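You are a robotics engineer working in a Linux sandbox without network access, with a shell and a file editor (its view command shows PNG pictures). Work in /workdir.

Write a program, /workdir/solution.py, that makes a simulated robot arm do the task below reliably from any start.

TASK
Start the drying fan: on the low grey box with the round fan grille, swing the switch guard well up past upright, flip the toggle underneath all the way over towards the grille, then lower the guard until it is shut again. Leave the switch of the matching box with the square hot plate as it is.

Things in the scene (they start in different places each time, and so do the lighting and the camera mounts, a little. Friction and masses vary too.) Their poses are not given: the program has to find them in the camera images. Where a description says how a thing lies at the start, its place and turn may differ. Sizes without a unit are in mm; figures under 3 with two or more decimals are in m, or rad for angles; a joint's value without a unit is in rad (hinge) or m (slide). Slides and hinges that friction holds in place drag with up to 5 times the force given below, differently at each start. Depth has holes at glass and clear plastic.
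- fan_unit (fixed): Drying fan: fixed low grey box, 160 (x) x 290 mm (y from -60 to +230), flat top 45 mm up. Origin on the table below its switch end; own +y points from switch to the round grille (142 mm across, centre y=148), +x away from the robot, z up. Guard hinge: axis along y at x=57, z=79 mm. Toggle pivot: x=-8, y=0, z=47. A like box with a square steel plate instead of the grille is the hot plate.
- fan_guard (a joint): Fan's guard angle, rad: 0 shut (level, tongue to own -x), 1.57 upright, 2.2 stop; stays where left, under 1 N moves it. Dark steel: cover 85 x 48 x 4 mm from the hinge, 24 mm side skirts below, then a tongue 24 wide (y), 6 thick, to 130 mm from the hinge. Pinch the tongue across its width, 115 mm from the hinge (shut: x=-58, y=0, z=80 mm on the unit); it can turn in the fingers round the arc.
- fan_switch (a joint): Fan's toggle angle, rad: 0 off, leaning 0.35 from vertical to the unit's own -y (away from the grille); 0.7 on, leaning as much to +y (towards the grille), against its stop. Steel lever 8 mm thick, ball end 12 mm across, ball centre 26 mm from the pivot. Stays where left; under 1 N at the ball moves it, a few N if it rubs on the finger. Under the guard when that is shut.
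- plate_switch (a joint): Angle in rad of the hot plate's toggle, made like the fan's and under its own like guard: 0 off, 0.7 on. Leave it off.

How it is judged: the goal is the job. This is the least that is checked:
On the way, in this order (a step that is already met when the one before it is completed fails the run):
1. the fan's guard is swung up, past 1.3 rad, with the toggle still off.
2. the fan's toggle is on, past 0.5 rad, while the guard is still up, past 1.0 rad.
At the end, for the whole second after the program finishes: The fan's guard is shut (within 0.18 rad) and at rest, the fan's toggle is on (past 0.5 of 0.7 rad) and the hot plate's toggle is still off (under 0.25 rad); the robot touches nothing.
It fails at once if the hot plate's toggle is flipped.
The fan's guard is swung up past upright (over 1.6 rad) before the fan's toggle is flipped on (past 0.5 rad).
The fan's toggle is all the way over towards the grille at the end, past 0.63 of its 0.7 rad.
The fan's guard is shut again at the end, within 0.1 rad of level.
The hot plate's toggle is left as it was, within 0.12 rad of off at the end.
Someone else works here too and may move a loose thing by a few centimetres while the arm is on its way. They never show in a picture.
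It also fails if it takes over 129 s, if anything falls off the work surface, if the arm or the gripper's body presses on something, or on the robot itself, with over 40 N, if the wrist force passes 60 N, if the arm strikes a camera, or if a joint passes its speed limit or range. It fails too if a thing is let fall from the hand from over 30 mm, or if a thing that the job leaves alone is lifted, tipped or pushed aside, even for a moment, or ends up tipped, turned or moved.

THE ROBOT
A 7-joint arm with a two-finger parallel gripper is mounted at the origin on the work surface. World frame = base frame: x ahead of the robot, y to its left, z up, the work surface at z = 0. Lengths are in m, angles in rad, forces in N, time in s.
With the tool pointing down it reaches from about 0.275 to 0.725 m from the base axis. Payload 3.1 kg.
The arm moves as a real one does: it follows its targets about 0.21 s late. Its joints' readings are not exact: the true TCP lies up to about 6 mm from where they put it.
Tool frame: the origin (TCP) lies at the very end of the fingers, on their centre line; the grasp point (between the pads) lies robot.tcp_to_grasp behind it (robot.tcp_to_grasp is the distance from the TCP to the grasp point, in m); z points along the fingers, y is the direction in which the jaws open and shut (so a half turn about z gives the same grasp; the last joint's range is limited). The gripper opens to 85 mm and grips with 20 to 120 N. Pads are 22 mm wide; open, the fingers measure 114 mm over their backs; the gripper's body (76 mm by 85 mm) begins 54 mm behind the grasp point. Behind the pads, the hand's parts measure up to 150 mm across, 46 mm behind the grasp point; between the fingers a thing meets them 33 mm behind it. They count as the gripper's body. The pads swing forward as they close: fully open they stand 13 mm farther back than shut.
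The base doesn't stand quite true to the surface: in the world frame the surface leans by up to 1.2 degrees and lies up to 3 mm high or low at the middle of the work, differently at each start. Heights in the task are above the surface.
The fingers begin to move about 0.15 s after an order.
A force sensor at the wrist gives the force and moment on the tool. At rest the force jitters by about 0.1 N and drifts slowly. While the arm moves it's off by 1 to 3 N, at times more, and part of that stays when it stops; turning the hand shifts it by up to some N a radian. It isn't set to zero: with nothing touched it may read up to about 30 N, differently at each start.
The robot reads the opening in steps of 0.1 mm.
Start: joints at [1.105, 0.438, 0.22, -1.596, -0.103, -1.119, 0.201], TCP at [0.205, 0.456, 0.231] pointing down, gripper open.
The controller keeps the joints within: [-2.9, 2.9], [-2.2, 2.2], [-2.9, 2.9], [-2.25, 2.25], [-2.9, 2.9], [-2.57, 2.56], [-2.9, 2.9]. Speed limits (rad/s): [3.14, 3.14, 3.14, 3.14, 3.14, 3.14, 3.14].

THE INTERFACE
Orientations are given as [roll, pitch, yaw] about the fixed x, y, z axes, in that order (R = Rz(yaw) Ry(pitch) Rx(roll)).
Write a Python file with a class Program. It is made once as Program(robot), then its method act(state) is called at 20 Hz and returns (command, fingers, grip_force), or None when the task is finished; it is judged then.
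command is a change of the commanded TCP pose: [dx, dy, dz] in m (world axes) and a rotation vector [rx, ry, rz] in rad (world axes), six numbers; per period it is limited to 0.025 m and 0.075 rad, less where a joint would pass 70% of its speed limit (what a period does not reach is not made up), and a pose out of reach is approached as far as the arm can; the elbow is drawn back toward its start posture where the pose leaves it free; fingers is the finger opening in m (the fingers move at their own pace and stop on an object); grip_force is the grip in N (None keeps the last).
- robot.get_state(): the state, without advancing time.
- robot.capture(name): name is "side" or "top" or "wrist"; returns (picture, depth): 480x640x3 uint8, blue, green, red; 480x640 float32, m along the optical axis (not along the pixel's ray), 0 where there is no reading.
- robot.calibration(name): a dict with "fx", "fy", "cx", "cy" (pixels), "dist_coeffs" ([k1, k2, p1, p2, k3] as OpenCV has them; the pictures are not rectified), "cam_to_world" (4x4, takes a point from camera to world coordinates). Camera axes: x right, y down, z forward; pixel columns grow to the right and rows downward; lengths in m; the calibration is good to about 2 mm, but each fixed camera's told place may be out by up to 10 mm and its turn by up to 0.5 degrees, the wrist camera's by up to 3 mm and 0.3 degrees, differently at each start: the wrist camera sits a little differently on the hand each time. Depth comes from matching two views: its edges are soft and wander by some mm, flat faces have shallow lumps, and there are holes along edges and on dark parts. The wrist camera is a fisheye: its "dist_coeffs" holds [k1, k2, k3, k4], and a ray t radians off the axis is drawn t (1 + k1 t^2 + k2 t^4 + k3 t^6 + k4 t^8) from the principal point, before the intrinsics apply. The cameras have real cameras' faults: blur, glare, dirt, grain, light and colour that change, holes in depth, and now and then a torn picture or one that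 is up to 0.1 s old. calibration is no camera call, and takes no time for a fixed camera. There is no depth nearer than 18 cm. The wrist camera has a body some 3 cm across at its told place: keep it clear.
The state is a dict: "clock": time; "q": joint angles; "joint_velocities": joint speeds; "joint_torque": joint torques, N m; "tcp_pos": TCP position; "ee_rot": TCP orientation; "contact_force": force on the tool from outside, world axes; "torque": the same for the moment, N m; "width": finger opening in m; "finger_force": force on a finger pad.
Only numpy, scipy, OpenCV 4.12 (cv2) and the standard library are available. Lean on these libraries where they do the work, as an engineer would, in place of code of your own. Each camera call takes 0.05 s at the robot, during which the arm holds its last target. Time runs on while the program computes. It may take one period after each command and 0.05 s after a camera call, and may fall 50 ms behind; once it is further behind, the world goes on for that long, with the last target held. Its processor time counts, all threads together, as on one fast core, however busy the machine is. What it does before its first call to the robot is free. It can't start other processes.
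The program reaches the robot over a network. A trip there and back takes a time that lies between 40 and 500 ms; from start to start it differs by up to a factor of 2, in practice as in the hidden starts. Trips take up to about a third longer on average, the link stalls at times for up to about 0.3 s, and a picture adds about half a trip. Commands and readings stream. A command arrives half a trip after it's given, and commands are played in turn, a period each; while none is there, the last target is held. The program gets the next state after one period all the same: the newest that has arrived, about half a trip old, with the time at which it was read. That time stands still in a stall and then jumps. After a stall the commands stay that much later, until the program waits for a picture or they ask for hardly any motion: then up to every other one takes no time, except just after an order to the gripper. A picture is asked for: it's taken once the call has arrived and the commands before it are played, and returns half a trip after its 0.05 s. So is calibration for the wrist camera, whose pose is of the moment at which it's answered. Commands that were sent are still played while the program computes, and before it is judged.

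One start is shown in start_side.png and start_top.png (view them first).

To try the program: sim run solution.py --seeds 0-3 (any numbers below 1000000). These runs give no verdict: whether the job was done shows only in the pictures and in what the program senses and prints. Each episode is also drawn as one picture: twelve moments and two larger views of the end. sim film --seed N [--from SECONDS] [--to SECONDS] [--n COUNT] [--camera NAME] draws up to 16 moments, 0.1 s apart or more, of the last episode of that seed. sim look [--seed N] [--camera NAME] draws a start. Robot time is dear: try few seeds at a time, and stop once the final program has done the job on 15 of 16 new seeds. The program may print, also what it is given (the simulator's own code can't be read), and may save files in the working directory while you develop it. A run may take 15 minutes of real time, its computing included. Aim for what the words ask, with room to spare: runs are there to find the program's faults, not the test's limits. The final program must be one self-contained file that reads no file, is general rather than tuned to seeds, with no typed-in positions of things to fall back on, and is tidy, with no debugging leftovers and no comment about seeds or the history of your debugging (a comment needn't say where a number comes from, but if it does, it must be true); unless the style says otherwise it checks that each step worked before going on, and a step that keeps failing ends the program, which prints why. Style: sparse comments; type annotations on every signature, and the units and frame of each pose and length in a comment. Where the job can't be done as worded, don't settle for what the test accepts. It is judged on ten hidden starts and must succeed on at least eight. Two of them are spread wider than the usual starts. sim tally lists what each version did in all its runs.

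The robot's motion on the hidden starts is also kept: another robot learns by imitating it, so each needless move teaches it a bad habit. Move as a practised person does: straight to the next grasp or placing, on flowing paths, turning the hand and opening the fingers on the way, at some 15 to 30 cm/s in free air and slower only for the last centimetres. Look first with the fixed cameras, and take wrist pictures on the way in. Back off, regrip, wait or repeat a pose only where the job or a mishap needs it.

View /workdir/start_side.png

View /workdir/start_top.png

```bash
cd /workdir; ls -la; sim --help; sim run --help; sim look --help; sim film --help; nproc; python3 -c "import matplotlib; print(matplotlib.__version__)"
```

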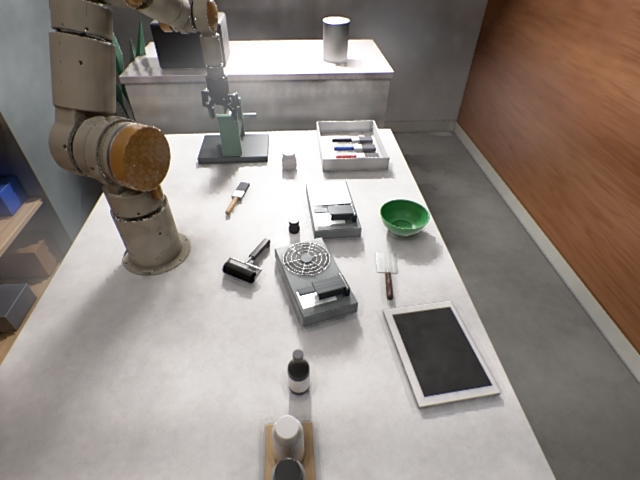

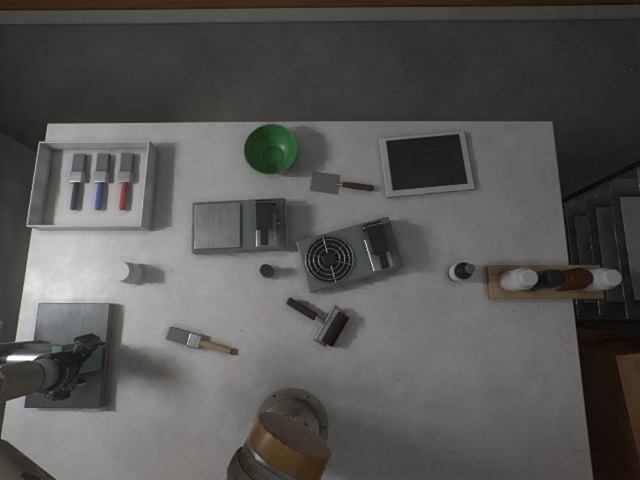

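```text
total 692
drwxr-xr-x  3 agent agent   4096 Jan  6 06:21 .
drwxr-xr-x 23 root  root    4096 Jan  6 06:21 ..
drwxr-xr-x  2 agent agent   4096 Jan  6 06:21 pics
-rw-r--r--  1 agent agent 342610 Jan  1  1970 start_side.png
-rw-r--r--  1 agent agent 349168 Jan  1  1970 start_top.png
usage: sim [-h] {run,look,film,tally} ...

positional arguments:
  {run,look,film,tally}

options:
  -h, --help            show this help message and exit
usage: sim run [-h] [--seeds SEEDS] [--film] program

positional arguments:
  program

options:
  -h, --help     show this help message and exit
  --seeds SEEDS
  --film
usage: sim look [-h] [--seed SEED] [--camera CAMERA]

options:
  -h, --help       show this help message and exit
  --seed SEED
  --camera CAMERA
usage: sim film [-h] [--seed SEED] [--from START] [--to STOP] [--n N]
                [--camera CAMERA]

options:
  -h, --help       show this help message and exit
  --seed SEED
  --from START
  --to STOP
  --n N
  --camera CAMERA
4
Traceback (most recent call last):
  File "<string>", line 1, in <module>
    import matplotlib; print(matplotlib.__version__)
    ^^^^^^^^^^^^^^^^^
ModuleNotFoundError: No module named 'matplotlib'
```

```bash
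cd /workdir; for s in 0 1 2 3 4 5 6 7; do sim look --seed $s --camera top; done; sim look --seed 0 --camera wrist;  sim look --seed 0; ls pics; python3 -c "import cv2,scipy,sys;print(cv2.__version__,scipy.__version__,sys.version)"
```

```text
picture: /workdir/pics/look_1.png
picture: /workdir/pics/look_2.png
picture: /workdir/pics/look_3.png
picture: /workdir/pics/look_4.png
picture: /workdir/pics/look_5.png
picture: /workdir/pics/look_6.png
picture: /workdir/pics/look_7.png
picture: /workdir/pics/look_8.png
picture: /workdir/pics/look_9.png
picture: /workdir/pics/look_10.png
look_1.png
look_10.png
look_2.png
look_3.png
look_4.png
look_5.png
look_6.png
look_7.png
look_8.png
look_9.png
4.12.0 1.16.1 3.13.15 (main, Aug  5 2026, 12:25:43) [GCC 15.3.0]
```

```bash
cd /workdir; python3 -c "
import cv2,numpy as np
I=[cv2.imread(f'pics/look_{i}.png') for i in range(1,11)]
print([i.shape for i in I])
I=[cv2.resize(i,(640,480)) for i in I[:9]]
cv2.imwrite('m.png',np.vstack([np.hstack(I[k:k+3]) for k in (0,3,6)]))"
```

View /workdir/m.png

```text
[(480, 640, 3), (480, 640, 3), (480, 640, 3), (480, 640, 3), (480, 640, 3), (480, 640, 3), (480, 640, 3), (480, 640, 3), (480, 640, 3), (480, 640, 3)]
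```

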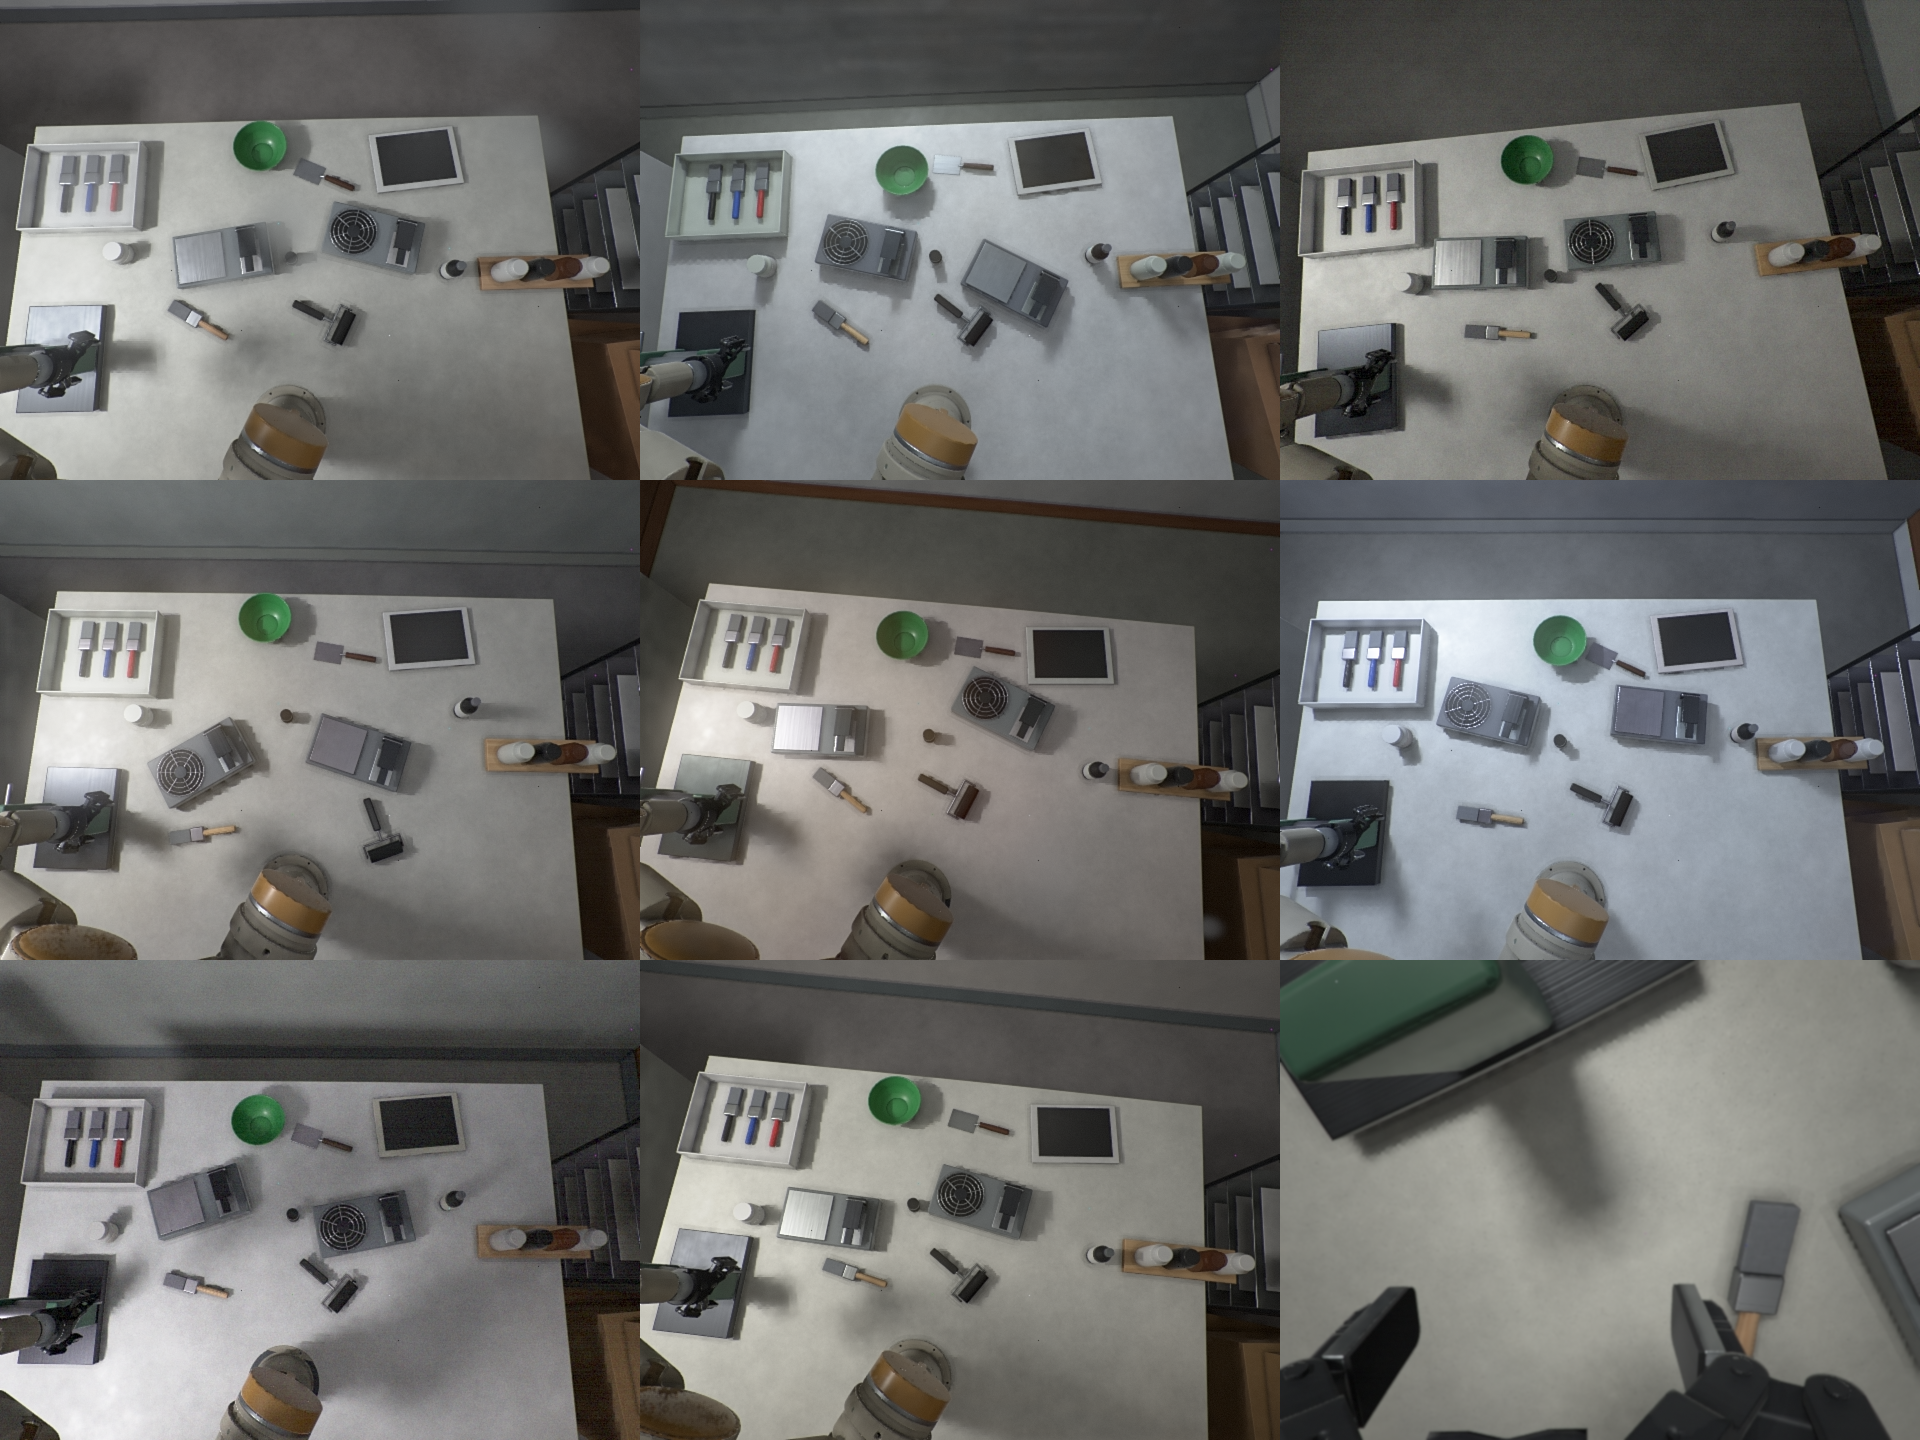

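```bash
cd /workdir; mkdir -p data; cat > probe0.py <<'E'
import numpy as np, pickle, os, time
class Program:
    def __init__(s, robot): s.r=robot
    def act(s, st):
        d={'st':st,'t2g':s.r.tcp_to_grasp}
        for n in ('top','side','wrist'):
            d[n]=(*s.r.capture(n), s.r.calibration(n)); print(n,s.r.get_state()['clock'])
        k=len(os.listdir('/workdir/data'))
        pickle.dump(d,open(f'/workdir/data/s_{time.time():.3f}.pkl','wb'))
        np.set_printoptions(precision=4,suppress=True)
        if k==0: print(st,d['t2g'],[d[n][2] for n in ('top','side','wrist')], dir(s.r))
        return None
E
time sim run probe0.py --seeds 0-5; ls data
```

```text
seed 0: ran (4.21 s)
  peaks (forces smoothed over 0.04 s; joint_speed as a share of its limit): {'wrist_N': 0.29, 'joint_speed': 0.0}
  printed:
    top 0.55
    side 1.3333
    wrist 2.65
seed 1: ran (3.39 s)
  peaks (forces smoothed over 0.04 s; joint_speed as a share of its limit): {'wrist_N': 0.22, 'joint_speed': 0.0}
  printed:
    top 0.4083
    side 0.9917
    wrist 1.9167
    {'clock': 0.0, 'q': array([ 1.1056,  0.438 ,  0.2207, -1.5958, -0.1016, -1.1194,  0.2013]), 'joint_velocities': array([-0.0044, -0.0008, -0.0008,  0.0024,  0.0003,  0.0008,  0.0009]), 'joint_torque': array([ -1.6836, -86.9788,  -3.6694,  30.6146,  -1.8708,   0.0644,
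             0.0627]), 'tcp_pos': array([0.2037, 0.4565, 0.2311]), 'ee_rot': array([-3.1401,  0.0005,  1.1496]), 'contact_force': array([  2.5331, -15.6701,  -7.1701]), 'torque': array([-0.1664,  0.0611, -0.2031]), 'finger_force': 0.0, 'width': 0.08539799999999999} 0.0187 [{'fx': 390.7, 'fy': 390.15, 'cx': 324.14, 'cy': 242.49, 'dist_coeffs': array([-0.0551,  0.0623, -0.0006,  0.0009, -0.0206]), 'cam_to_world': array([[-0.0411, -0.9811,  0.189 ,  0.2939],
           [-0.9991,  0.0423,  0.0022, -0.0992],
           [-0.0102, -0.1887, -0.982 ,  1.2178],
           [ 0.    ,  0.    ,  0.    ,  1.    ]])}, {'fx': 388.57, 'fy': 388.52, 'cx': 314.81, 'cy': 244.15, 'dist_coeffs': array([-0.0498,  0.0519, -0.0003,  0.0008, -0.0152]), 'cam_to_world': array([[ 0.9957, -0.086 ,  0.0347,  0.4807],
           [-0.0841, -0.6797,  0.7286, -0.9391],
           [-0.039 , -0.7284, -0.684 ,  0.8542],
           [ 0.    ,  0.    ,  0.    ,  1.    ]])}, {'fx': 423.4, 'fy': 424.4666666666667, 'cx': 319.5, 'cy': 239.5, 'dist_coeffs': array([ 0.37  ,  1.0895, -2.0858,  0.9109]), 'cam_to_world': array([[ 0.9126, -0.389 , -0.126 ,  0.2537],
           [-0.4089, -0.869 , -0.2787,  0.5188],
           [-0.0011,  0.3059, -0.9521,  0.3732],
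           [ 0.    ,  0.    ,  0.    ,  1.    ]])}] ['PlanningError', '__class__', '__delattr__', '__dict__', '__dir__', '__doc__', '__eq__', '__format__', '__ge__', '__getattribute__', '__getstate__', '__gt__', '__hash__', '__init__', '__init_subclass__', '__le__', '__lt__', '__module__', '__ne__', '__new__', '__reduce__', '__reduce_ex__', '__repr__', '__setattr__', '__sizeof__', '__str__', '__subclasshook__', '__weakref__', 'calibration', 'capture', 'get_state', 'tcp_to_grasp']
seed 2: ran (4.25 s)
  peaks (forces smoothed over 0.04 s; joint_speed as a share of its limit): {'wrist_N': 0.42, 'joint_speed': 0.0}
  printed:
    top 0.5583
    side 1.3667
    wrist 2.7
seed 3: ran (3.64 s)
  peaks (forces smoothed over 0.04 s; joint_speed as a share of its limit): {'wrist_N': 0.29, 'joint_speed': 0.0}
  printed:
    top 0.4417
    side 1.0833
    wrist 2.1333
seed 4: ran (3.61 s)
  peaks (forces smoothed over 0.04 s; joint_speed as a share of its limit): {'wrist_N': 0.21, 'joint_speed': 0.0}
  printed:
    top 0.4417
    side 1.0583
    wrist 2.1083
seed 5: ran (3.82 s)
  peaks (forces smoothed over 0.04 s; joint_speed as a share of its limit): {'wrist_N': 0.28, 'joint_speed': 0.0}
  printed:
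    top 0.4667
    side 1.175
    wrist 2.3083
6 run
s_1799216615.745.pkl
s_1799216616.117.pkl
s_1799216616.983.pkl
s_1799216617.381.pkl
s_1799216630.525.pkl
s_1799216632.005.pkl

real	0m35.141s
user	0m0.074s
sys	0m0.018s
```

```bash
cd /workdir; cat > viz.py <<'E'
import numpy as np, cv2, pickle, glob
def cloud(dep,c):
    K=np.array([[c['fx'],0,c['cx']],[0,c['fy'],c['cy']],[0,0,1]])
    u,v=np.meshgrid(np.arange(640.),np.arange(480.))
    p=np.stack([u,v],-1).reshape(-1,1,2)
    D=np.array(c['dist_coeffs'])
    n=(cv2.fisheye.undistortPoints(p,K,D) if len(D)==4 else cv2.undistortPoints(p,K,D)).reshape(480,640,2)
    P=np.dstack([n*dep[...,None],dep]); T=c['cam_to_world']
    return P@T[:3,:3].T+T[:3,3]
if __name__=='__main__':
  rows=[]
  for f in sorted(glob.glob('data/s_*'))[:3]:
    d=pickle.load(open(f,'rb')); r=[]
    for n,(x0,y0) in (('top',(140,170)),('side',(180,160))):
        im,dep,c=d[n]; P=cloud(dep,c)
        h=cv2.applyColorMap(np.clip((P[...,2]+.02)/.12*255,0,255).astype(np.uint8),cv2.COLORMAP_TURBO); h[dep==0]=0
        for a in (im,h): r.append(cv2.resize(a[y0:y0+180,x0:x0+300],None,fx=1.7,fy=1.7,interpolation=cv2.INTER_CUBIC))
    rows.append(np.hstack(r))
  cv2.imwrite('m.png',np.vstack(rows))
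  from scipy.spatial.transform import Rotation as R
  np.set_printoptions(precision=4,suppress=True)
  for f in sorted(glob.glob('data/s_*')):
    d=pickle.load(open(f,'rb')); T=np.eye(4);T[:3,:3]=R.from_euler('xyz',d['st']['ee_rot']).as_matrix();T[:3,3]=d['st']['tcp_pos']
    print((np.linalg.inv(T)@d['wrist'][2]['cam_to_world'])[:3], d['wrist'][2]['fx'],d['wrist'][2]['dist_coeffs'])
E
python3 viz.py
```

View /workdir/m.png

```text
[[-0.     -0.9522 -0.3054  0.0772]
 [ 1.     -0.0002  0.0004  0.0199]
 [-0.0004 -0.3054  0.9522 -0.1422]] 423.4 [ 0.37    1.0895 -2.0858  0.9109]
[[-0.0001 -0.9524 -0.305   0.0774]
 [ 1.     -0.0002  0.0003  0.0199]
 [-0.0003 -0.305   0.9524 -0.1423]] 423.4 [ 0.37    1.0895 -2.0858  0.9109]
[[-0.0001 -0.9524 -0.305   0.0774]
 [ 1.     -0.0002  0.0003  0.0199]
 [-0.0003 -0.305   0.9524 -0.1423]] 423.4 [ 0.37    1.0895 -2.0858  0.9109]
[[-0.0001 -0.9522 -0.3055  0.0772]
 [ 1.     -0.0002  0.0004  0.02  ]
 [-0.0004 -0.3055  0.9522 -0.1422]] 423.4 [ 0.37    1.0895 -2.0858  0.9109]
[[-0.0001 -0.9522 -0.3054  0.0772]
 [ 1.     -0.0002  0.0004  0.0199]
 [-0.0004 -0.3054  0.9522 -0.1422]] 423.4 [ 0.37    1.0895 -2.0858  0.9109]
[[-0.0001 -0.9524 -0.305   0.0774]
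 [ 1.     -0.0002  0.0003  0.0199]
 [-0.0003 -0.305   0.9524 -0.1423]] 423.4 [ 0.37    1.0895 -2.0858  0.9109]
```

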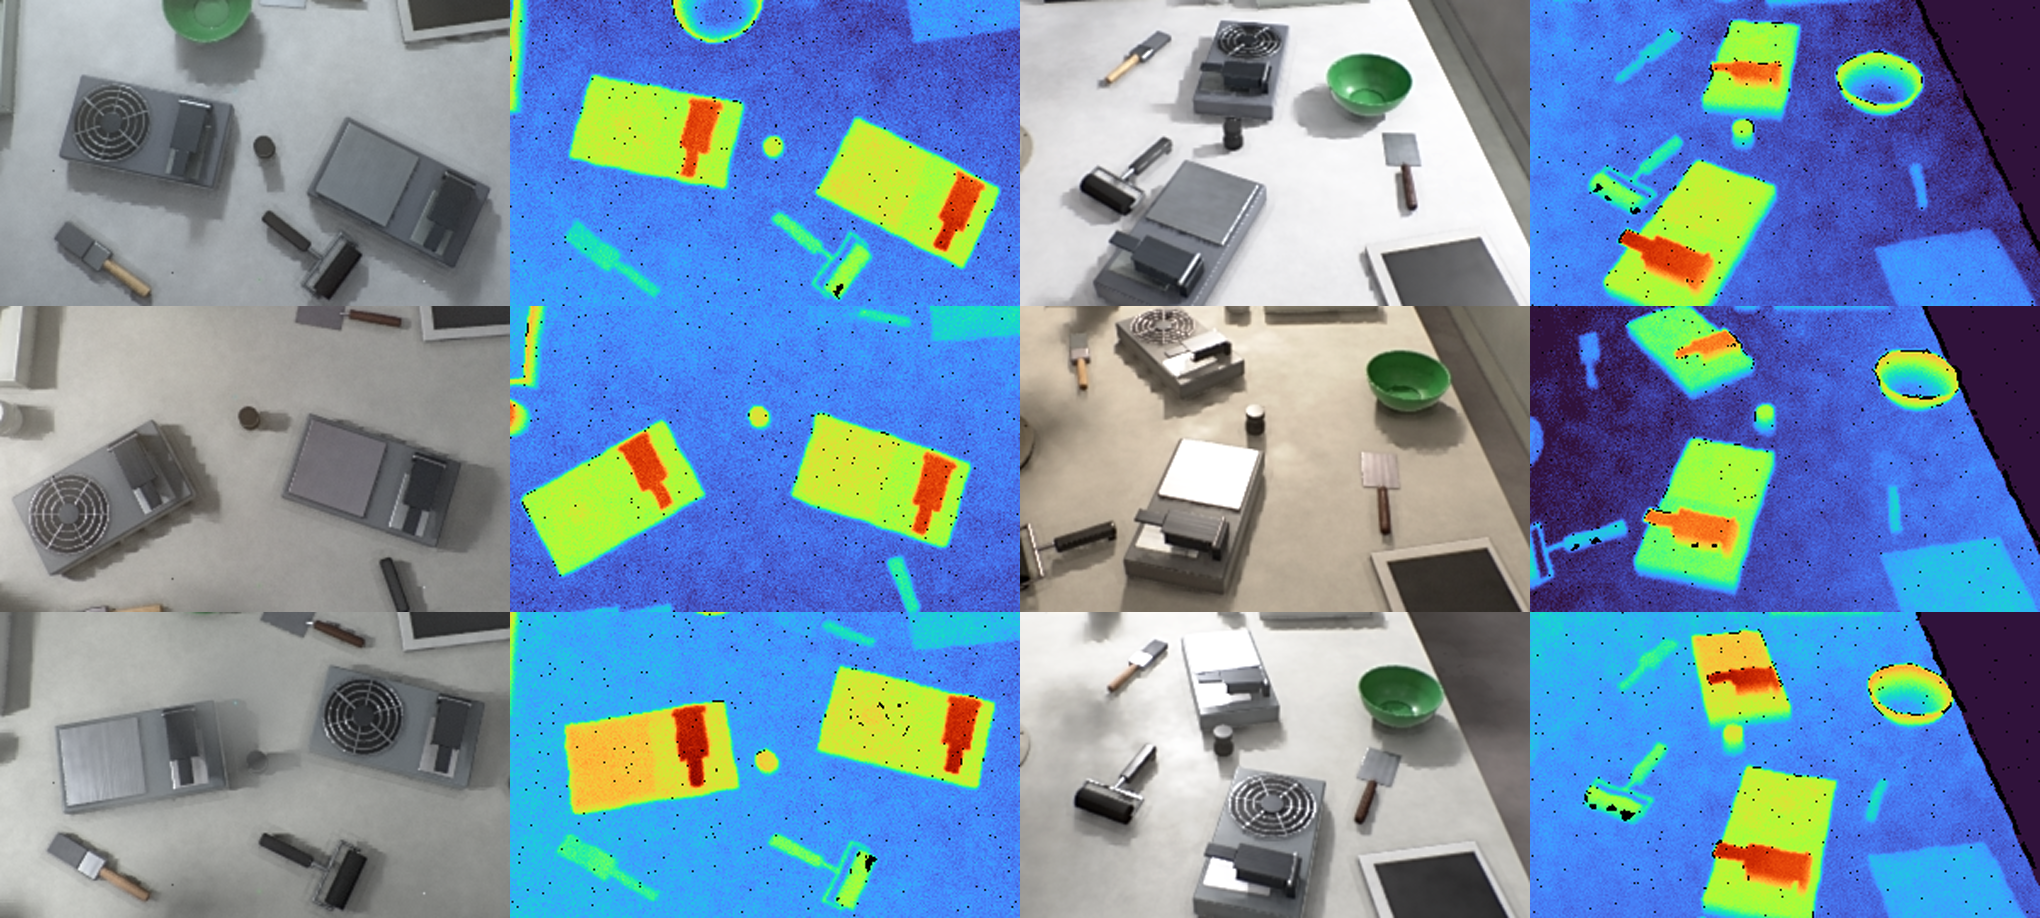

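```bash
cd /workdir; cat > vis.py <<'E'
from __future__ import annotations

from dataclasses import dataclass
from typing import Any, Callable, Generator, Optional

import cv2
import numpy as np
from scipy.interpolate import CubicSpline
from scipy.optimize import least_squares
from scipy.spatial.transform import Rotation
from scipy.special import expit

cv2.setNumThreads(1)
Array = np.ndarray

BOX_TOP = 0.045
GUARD_TOP = 0.082
GRILLE_Y = 0.148

class Camera:
    def __init__(self, calibration: dict) -> None:
        c = calibration
        self.K = np.array([[c["fx"], 0, c["cx"]], [0, c["fy"], c["cy"]], [0, 0, 1.0]])
        self.D = np.array(c["dist_coeffs"], float)
        self.pose = np.array(c["cam_to_world"], float)
        self.fisheye = len(self.D) == 4

    def cloud(self, depth: Array, step: int) -> Array:
        v, u = np.nonzero(depth[::step, ::step] > 0)
        v, u = v * step, u * step
        pixels = np.stack([u, v], -1).astype(float)[:, None]
        undistort = cv2.fisheye.undistortPoints if self.fisheye else cv2.undistortPoints
        rays = undistort(pixels, self.K, self.D)[:, 0]
        return apply(self.pose, np.c_[rays, np.ones(len(rays))] * depth[v, u, None])

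    def project(self, points: Array) -> Array:
        local = apply(np.linalg.inv(self.pose), points.reshape(-1, 3))[:, None]
        project = cv2.fisheye.projectPoints if self.fisheye else cv2.projectPoints
        return project(local, np.zeros(3), np.zeros(3), self.K, self.D)[0].reshape(*points.shape[:-1], 2)

    def sample(self, image: Array, points: Array) -> Array:
        return cv2.remap(image, self.project(points).astype(np.float32), None, cv2.INTER_LINEAR)

def apply(pose, points):
    return points @ pose[:3, :3].T + pose[:3, 3]

def make_pose(rotation, position):
    pose = np.eye(4); pose[:3,:3]=rotation.as_matrix(); pose[:3,3]=position
    return pose

def fit_plane(points, bands):
    A = np.c_[points[:, :2], np.ones(len(points))]
    coef = np.array([0, 0, np.median(points[:, 2])])
    for band in bands:
        near = np.abs(points[:, 2] - A @ coef) < band
        coef = np.linalg.lstsq(A[near], points[near, 2], rcond=None)[0]
    return make_pose(Rotation.from_rotvec([coef[1], -coef[0], 0]), [0, 0, coef[2]])

def in_rect(x,y,x0,x1,y0,y1):
    return (x>x0)&(x<x1)&(y>y0)&(y<y1)

def model_height(x,y):
    guard = in_rect(x,y,-.028,.062,-.024,.024)|in_rect(x,y,-.073,0,-.012,.012)
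    return np.where(guard,GUARD_TOP,np.where(in_rect(x,y,-.08,.08,-.06,.23),BOX_TOP,0.))

def find_units(cam, depth):
    pts = cam.cloud(depth, 1)
    pts = pts[in_rect(pts[:,0],pts[:,1],.1,.9,-.7,.7)&(pts[:,2]>-.05)]
    table = fit_plane(pts[::7], (.03,.015,.008,.005))
    pts = apply(np.linalg.inv(table), pts)
    cell=.005; corner=np.array([0.0,-.8]); shape=(200,320)
    ij=np.floor((pts[:,:2]-corner)/cell).astype(int)
    flat=np.ravel_multi_index(ij.T,shape,mode='clip')
    n=np.bincount(flat,minlength=shape[0]*shape[1]).reshape(shape)
    H=np.bincount(flat,pts[:,2],shape[0]*shape[1]).reshape(shape)/np.maximum(n,1)
    layers=[(np.abs(H-z)<.012).astype(np.float32) for z in (BOX_TOP,GUARD_TOP)]
    half=36
    g=np.arange(-half,half+1)*cell
    gx,gy=np.meshgrid(g,g,indexing='ij')
    yaws=np.radians(np.arange(-180,180,5)); scores=[]
    for a in yaws:
        x=gx*np.cos(a)+gy*np.sin(a); y=-gx*np.sin(a)+gy*np.cos(a)+.085
        h=model_height(x,y); ring=in_rect(x,y,-.095,.095,-.075,.245)&(h==0)
        top=h==BOX_TOP; gd=h==GUARD_TOP
        k0=top/top.sum()-ring/ring.sum(); k1=gd/gd.sum()-top/top.sum()
        scores.append(sum(cv2.filter2D(l,-1,k.astype(np.float32),borderType=cv2.BORDER_CONSTANT) for l,k in zip(layers,(k0,k1)))/2)
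    scores=np.array(scores); out=[]
    for _ in range(3):
        k,i,j=np.unravel_index(scores.argmax(),scores.shape)
        rot=Rotation.from_euler('z',yaws[k])
        c=np.r_[corner+(np.array([i,j])+.5)*cell,0]-rot.apply([0,.085,0])
        out.append((scores[k,i,j],table@make_pose(rot,c)))
        scores[:,max(i-26,0):i+27,max(j-26,0):j+27]=-1
    return out,H

def grille_score(cam,im,unit):
    g=np.arange(-.07,.0701,.002); x,y=np.meshgrid(g,g)
    patch=cam.sample(cv2.cvtColor(im,cv2.COLOR_BGR2GRAY).astype(np.float32),apply(unit,np.dstack([x,y+GRILLE_Y,np.full_like(x,.05)])))
    patch=np.log(patch+10)
    d=np.abs(cv2.GaussianBlur(patch,(0,0),1)-cv2.GaussianBlur(patch,(0,0),4))
    return d[np.hypot(x,y)<.05].mean()
E
cat > t1.py <<'E'
from vis import *
import pickle,glob,time
np.set_printoptions(precision=3,suppress=True)
for f in sorted(glob.glob('data/s_*')):
    d=pickle.load(open(f,'rb')); im,dep,c=d['top']; cam=Camera(c); t=time.process_time()
    o,H=find_units(cam,dep); print(time.process_time()-t)
    for s,u in o: print('  ',round(s,2),u[:3,3],round(np.degrees(np.arctan2(u[1,0],u[0,0]))),round(grille_score(cam,im,u),3),round(grille_score(Camera(d['side'][2]),d['side'][0],u),3))
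h=cv2.applyColorMap(np.clip(H/.3*255,0,255).astype(np.uint8),cv2.COLORMAP_TURBO)
cv2.imwrite('m.png',cv2.resize(h[::-1,::-1],None,fx=4,fy=4,interpolation=0))
import viz
P=viz.cloud(d['side'][1],d['side'][2]).reshape(-1,3)
for x0 in np.arange(0.1,.8,.05): print(round(x0,2),np.array([np.r_[0,P[in_rect(P[:,0],P[:,1],x0,x0+.05,y0,y0+.05)&(P[:,2]<.228),2]].max()*1000 for y0 in np.arange(.6,-.7,-.05)]).astype(int).tolist())
E
python3 t1.py
```

View /workdir/m.png

```text
1.35242564
   0.9 [ 0.35  -0.316 -0.003] -30 0.005 0.006
   0.88 [ 0.5    0.13  -0.002] -15 0.088 0.12
   0.42 [ 0.35  -0.319 -0.003] 150 0.008 0.014
1.3315983350000002
   0.91 [ 0.395 -0.28  -0.003] -15 0.004 0.001
   0.88 [ 0.42   0.214 -0.003] 30 0.094 0.109
   0.43 [ 0.394 -0.28  -0.003] 165 0.009 0.015
1.2372695630000008
   0.92 [ 0.52 -0.35  0.  ] -15 0.146 0.164
   0.88 [0.517 0.114 0.007] 10 0.009 0.001
   0.44 [0.513 0.112 0.007] -180 0.026 0.063
1.2142765070000001
   0.88 [0.51  0.193 0.012] -5 0.015 0.0
   0.88 [ 0.537 -0.223  0.006] 0 0.174 0.093
   0.45 [0.512 0.187 0.012] 180 0.036 0.048
1.1273085099999998
   0.92 [ 0.558 -0.292 -0.004] -20 0.125 0.074
   0.85 [ 0.475  0.268 -0.004] 5 0.006 0.0
   0.42 [ 0.557 -0.293 -0.004] 160 0.008 0.016
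1.1076411630000003
   0.9 [ 0.54   0.165 -0.001] -15 0.076 0.13
   0.87 [ 0.535 -0.372 -0.011] -5 0.006 0.007
   0.44 [ 0.533 -0.367 -0.011] 180 0.037 0.054
0.1 [219, 82, 52, 24, 22, 21, 19, 19, 15, 14, 13, 14, 16, 18, 11, 7, 7, 7, 5, 5, 2, 1, 2, 0, 0, 0]
0.15 [218, 227, 227, 22, 20, 20, 23, 18, 18, 15, 13, 12, 14, 12, 11, 19, 9, 6, 5, 8, 3, 4, 1, 0, 0, 0]
0.2 [220, 227, 224, 21, 22, 21, 34, 37, 37, 30, 30, 14, 10, 12, 19, 44, 44, 8, 6, 3, 2, 2, 1, 0, 0, 0]
0.25 [54, 55, 54, 23, 22, 20, 34, 36, 36, 16, 14, 13, 13, 28, 35, 35, 44, 9, 5, 5, 2, 2, 0, 0, 0, 0]
0.3 [56, 53, 50, 21, 20, 18, 18, 16, 15, 15, 14, 12, 20, 39, 37, 27, 38, 8, 5, 5, 3, 1, 2, 1, 2, 0]
0.35 [24, 25, 24, 20, 22, 20, 17, 18, 17, 15, 15, 14, 13, 12, 11, 9, 9, 7, 7, 4, 4, 2, 1, 1, 24, 137]
0.4 [41, 37, 65, 21, 20, 20, 20, 18, 17, 33, 45, 17, 50, 12, 11, 7, 7, 7, 7, 13, 42, 42, 1, 4, 44, 141]
0.45 [55, 83, 94, 94, 22, 42, 63, 64, 89, 108, 57, 41, 62, 15, 13, 55, 58, 57, 55, 85, 92, 46, 90, 138, 104, 22]
0.5 [41, 30, 89, 85, 48, 63, 66, 66, 83, 103, 101, 60, 13, 13, 13, 52, 58, 58, 56, 86, 88, 47, 34, 78, 0, 0]
0.55 [67, 67, 66, 71, 47, 65, 70, 70, 78, 98, 99, 56, 13, 13, 9, 45, 58, 57, 55, 77, 87, 82, 1, 0, 0, 0]
0.6 [43, 35, 52, 71, 62, 63, 67, 65, 69, 79, 61, 13, 12, 12, 9, 38, 57, 58, 55, 60, 54, 41, 4, 0, 1, 0]
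0.65 [44, 41, 55, 75, 32, 58, 61, 46, 17, 15, 14, 67, 65, 11, 12, 9, 21, 26, 15, 16, 15, 13, 2, 1, 0, 0]
0.7 [50, 47, 55, 74, 66, 21, 17, 18, 17, 27, 68, 71, 66, 66, 67, 12, 23, 22, 17, 17, 17, 17, 15, 12, 10, 0]
0.75 [49, 46, 59, 76, 23, 20, 18, 17, 16, 32, 71, 73, 27, 59, 67, 11, 9, 7, 15, 17, 16, 17, 15, 14, 11, 0]
```

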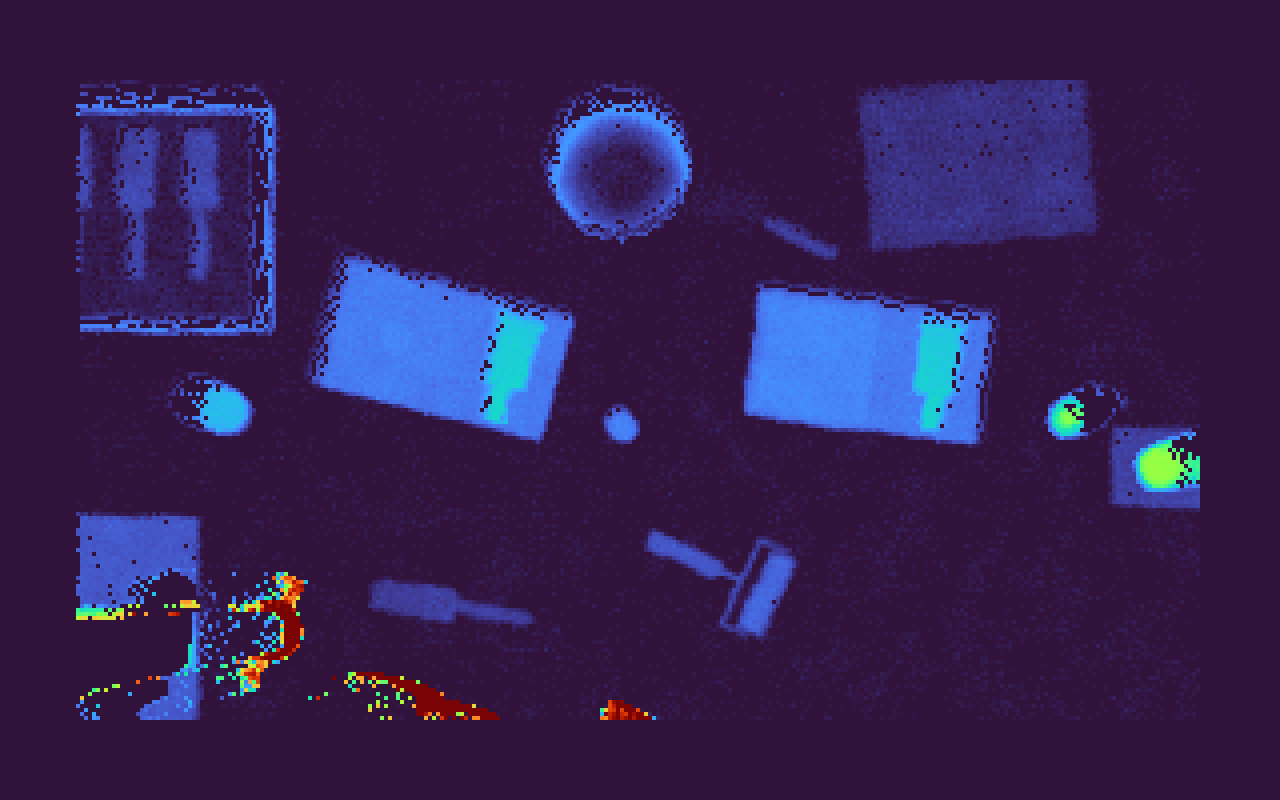

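```bash
cd /workdir; cat vis.py > probe1.py; cat >> probe1.py <<'E'
import pickle,time
class Program:
    def __init__(s, robot):
        s.r=robot; s.g=s.run(); s.log=[]; s.d={'log':s.log}
    def act(s, st):
        s.st=st
        c=next(s.g,None)
        if c is None: pickle.dump(s.d,open(f'/workdir/data/w_{time.time():.3f}.pkl','wb'))
        else: s.log.append((st,s.p.copy(),s.R.as_rotvec()))
        return c
    def go(s,p,R,T,w):
        p0,R0=s.p,s.R; rv=(R*R0.inv()).as_rotvec(); n=int(T/.05)
        for k in range(1,n+1):
            t=k/n; a=t**3*(10-15*t+6*t*t)
            pn=p0+(p-p0)*a; Rn=Rotation.from_rotvec(rv*a)*R0
            c=np.r_[pn-s.p,(Rn*s.R.inv()).as_rotvec()]; s.p,s.R=pn,Rn
            yield c,w,20
    def run(s):
        s.p=np.array(s.st['tcp_pos']); s.R=Rotation.from_euler('xyz',s.st['ee_rot'])
        im,dep=s.r.capture('top'); c=s.r.calibration('top'); cam=Camera(c); s.d['top']=(im,dep,c)
        o,H=find_units(cam,dep); u=max([u for _,u in o[:2]],key=lambda u:grille_score(cam,im,u)); s.d['u']=u
        Ru=Rotation.from_matrix(u[:3,:3]); s.d['w']=[]
        for tilt,h,T in ((12,.085,3.5),(12,.06,.6)):
            R=Ru*Rotation.from_euler('xyz',[np.pi,-np.radians(tilt),0])
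            p=apply(u,np.array([-.058,0,.08]))-R.apply([0,0,h])
            yield from s.go(p,R,T,.05)
            yield from s.go(p,R,.3,.05)
            im,dep=s.r.capture('wrist'); st=s.r.get_state()
            s.d['w'].append((im,dep,s.r.calibration('wrist'),st,s.r.get_state()))
E
sim run probe1.py --seeds 0-3
cat > t2.py <<'E'
from vis import *
import pickle,glob,viz
np.set_printoptions(precision=4,suppress=True,linewidth=200)
rows=[]
for f in sorted(glob.glob('data/w_*')):
    d=pickle.load(open(f,'rb')); r=[]
    im,dep,c,s0,s1=d['w'][0]
    P=apply(np.linalg.inv(d['u']),viz.cloud(dep,c))
    h=cv2.applyColorMap(np.clip((P[...,2]+.01)/.11*255,0,255).astype(np.uint8),cv2.COLORMAP_TURBO); h[dep==0]=0
    rows.append(np.hstack([im,h,d['w'][1][0]]))
    print(s0['clock'],s1['clock'],s0['tcp_pos']-s1['tcp_pos'],s1['tcp_pos']-d['log'][75][1],s1['q'],s1['width'])
cv2.imwrite('m.png',np.vstack(rows))
for st,p,rv in d['log'][::3]: print(round(st['clock'],2),st['tcp_pos']-p,st['contact_force'],st['width'])
E
python3 t2.py
```

View /workdir/m.png

```text
seed 0: ran (9.52 s, 0.24 s of it while the program computed)
  peaks (forces smoothed over 0.04 s; joint_speed as a share of its limit): {'wrist_N': 1.04, 'joint_speed': 0.43}
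seed 1: ran (8.62 s, 0.33 s of it while the program computed)
  peaks (forces smoothed over 0.04 s; joint_speed as a share of its limit): {'wrist_N': 0.79, 'joint_speed': 0.11}
seed 2: ran (9.72 s, 0.35 s of it while the program computed)
  peaks (forces smoothed over 0.04 s; joint_speed as a share of its limit): {'wrist_N': 0.99, 'joint_speed': 0.35}
seed 3: ran (8.91 s, 0.33 s of it while the program computed)
  peaks (forces smoothed over 0.04 s; joint_speed as a share of its limit): {'wrist_N': 0.56, 'joint_speed': 0.12}
seed 0 drawn, picture: /workdir/pics/film_10_0.png
seed 1 drawn, picture: /workdir/pics/film_10_1.png
seed 2 drawn, picture: /workdir/pics/film_10_2.png
seed 3 drawn, picture: /workdir/pics/film_10_3.png
4 run
5.0667 5.425 [ 0.     -0.0001 -0.0006] [ 0.001  -0.0003  0.0003] [ 0.7044  0.4864 -0.1936 -1.9105 -0.0788 -0.6205  0.863 ] 0.050052
5.1667 5.55 [-0.      0.0001  0.    ] [0.0011 0.0007 0.004 ] [ 0.7761  0.3101 -0.1675 -2.1667  0.0418 -0.4368  0.0626] 0.050052
5.4917 5.9917 [-0.0004  0.0002 -0.0007] [0.0022 0.0034 0.0057] [-0.3825  0.4925 -0.0516 -1.741   0.2033 -0.7132 -0.5633] 0.050052
5.3417 5.8583 [-0.0004  0.0003 -0.0007] [0.0013 0.0007 0.004 ] [-0.5563  0.5909 -0.0532 -1.593   0.1578 -0.7669 -0.4366] 0.050052
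0.0 [-0.  0.  0.] [  8.5233  16.6019 -27.8223] 0.08539799999999999
0.94 [-0.0002  0.0016  0.0003] [  8.4888  16.2098 -27.9005] 0.08539799999999999
1.1 [-0.0019  0.007   0.0007] [  8.576   16.4751 -27.9438] 0.08539799999999999
1.24 [-0.0055  0.0186  0.0017] [  8.5705  16.5094 -27.956 ] 0.08539799999999999
1.38 [-0.0114  0.0377  0.0032] [  8.5675  16.4133 -27.9287] 0.08539799999999999
1.55 [-0.0199  0.065   0.0054] [  8.6692  16.393  -27.9788] 0.074304
1.7 [-0.0304  0.1005  0.0094] [  8.2431  16.8881 -28.1769] 0.05289
1.85 [-0.0413  0.1383  0.0144] [  9.0125  16.8665 -27.985 ] 0.050052
1.99 [-0.0542  0.1777  0.018 ] [  8.792   17.2422 -27.8006] 0.050052
2.15 [-0.065   0.2146  0.0213] [  8.349   17.5146 -28.1316] 0.050052
2.3 [-0.0752  0.2488  0.0243] [  8.9354  17.8577 -27.15  ] 0.050052
2.43 [-0.0848  0.2815  0.0273] [  9.6813  17.1266 -28.5995] 0.050052
2.59 [-0.0902  0.301   0.0292] [  8.8734  16.4297 -27.5904] 0.050052
2.75 [-0.0927  0.3114  0.0304] [ 10.9549  17.3817 -28.7246] 0.050052
2.9 [-0.0934  0.3156  0.0309] [ 11.3026  15.1674 -26.9485] 0.050052
3.04 [-0.0925  0.3144  0.0307] [ 10.9687  15.4252 -26.1929] 0.050052
3.2 [-0.0863  0.2986  0.0312] [ 11.384   14.2585 -26.967 ] 0.050052
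3.35 [-0.0833  0.2764  0.0277] [ 11.4359  12.7382 -27.1461] 0.050052
3.5 [-0.0738  0.2485  0.0258] [ 13.4258  14.2425 -28.1465] 0.050052
3.65 [-0.0639  0.2118  0.0236] [ 11.7176  12.7321 -27.7051] 0.050052
3.79 [-0.0514  0.1755  0.0212] [ 13.3545  11.6335 -26.547 ] 0.050052
3.94 [-0.0401  0.135   0.0179] [ 12.7587  12.565  -28.0243] 0.050052
4.1 [-0.0284  0.0939  0.0145] [ 13.556   10.7169 -26.814 ] 0.050052
4.25 [-0.0181  0.0612  0.0115] [ 13.4531  10.3684 -26.2594] 0.050052
4.38 [-0.0112  0.0379  0.0094] [ 12.1957  11.3763 -26.8997] 0.050052
4.54 [-0.0055  0.0185  0.0077] [ 13.4643  11.2701 -26.8804] 0.050052
6.02 [0.     0.0009 0.0101] [ 13.1808  10.9802 -26.6911] 0.050052
6.17 [-0.0024  0.0014  0.022 ] [ 13.0526  10.9168 -26.6576] 0.050052
6.3 [-0.0036  0.0017  0.0282] [ 13.175   10.8504 -26.7463] 0.050052
6.47 [-0.0037  0.0017  0.0283] [ 13.0856  10.8933 -26.5984] 0.050052
6.62 [-0.0032  0.0015  0.0274] [ 13.1248  11.0713 -26.5585] 0.050052
```

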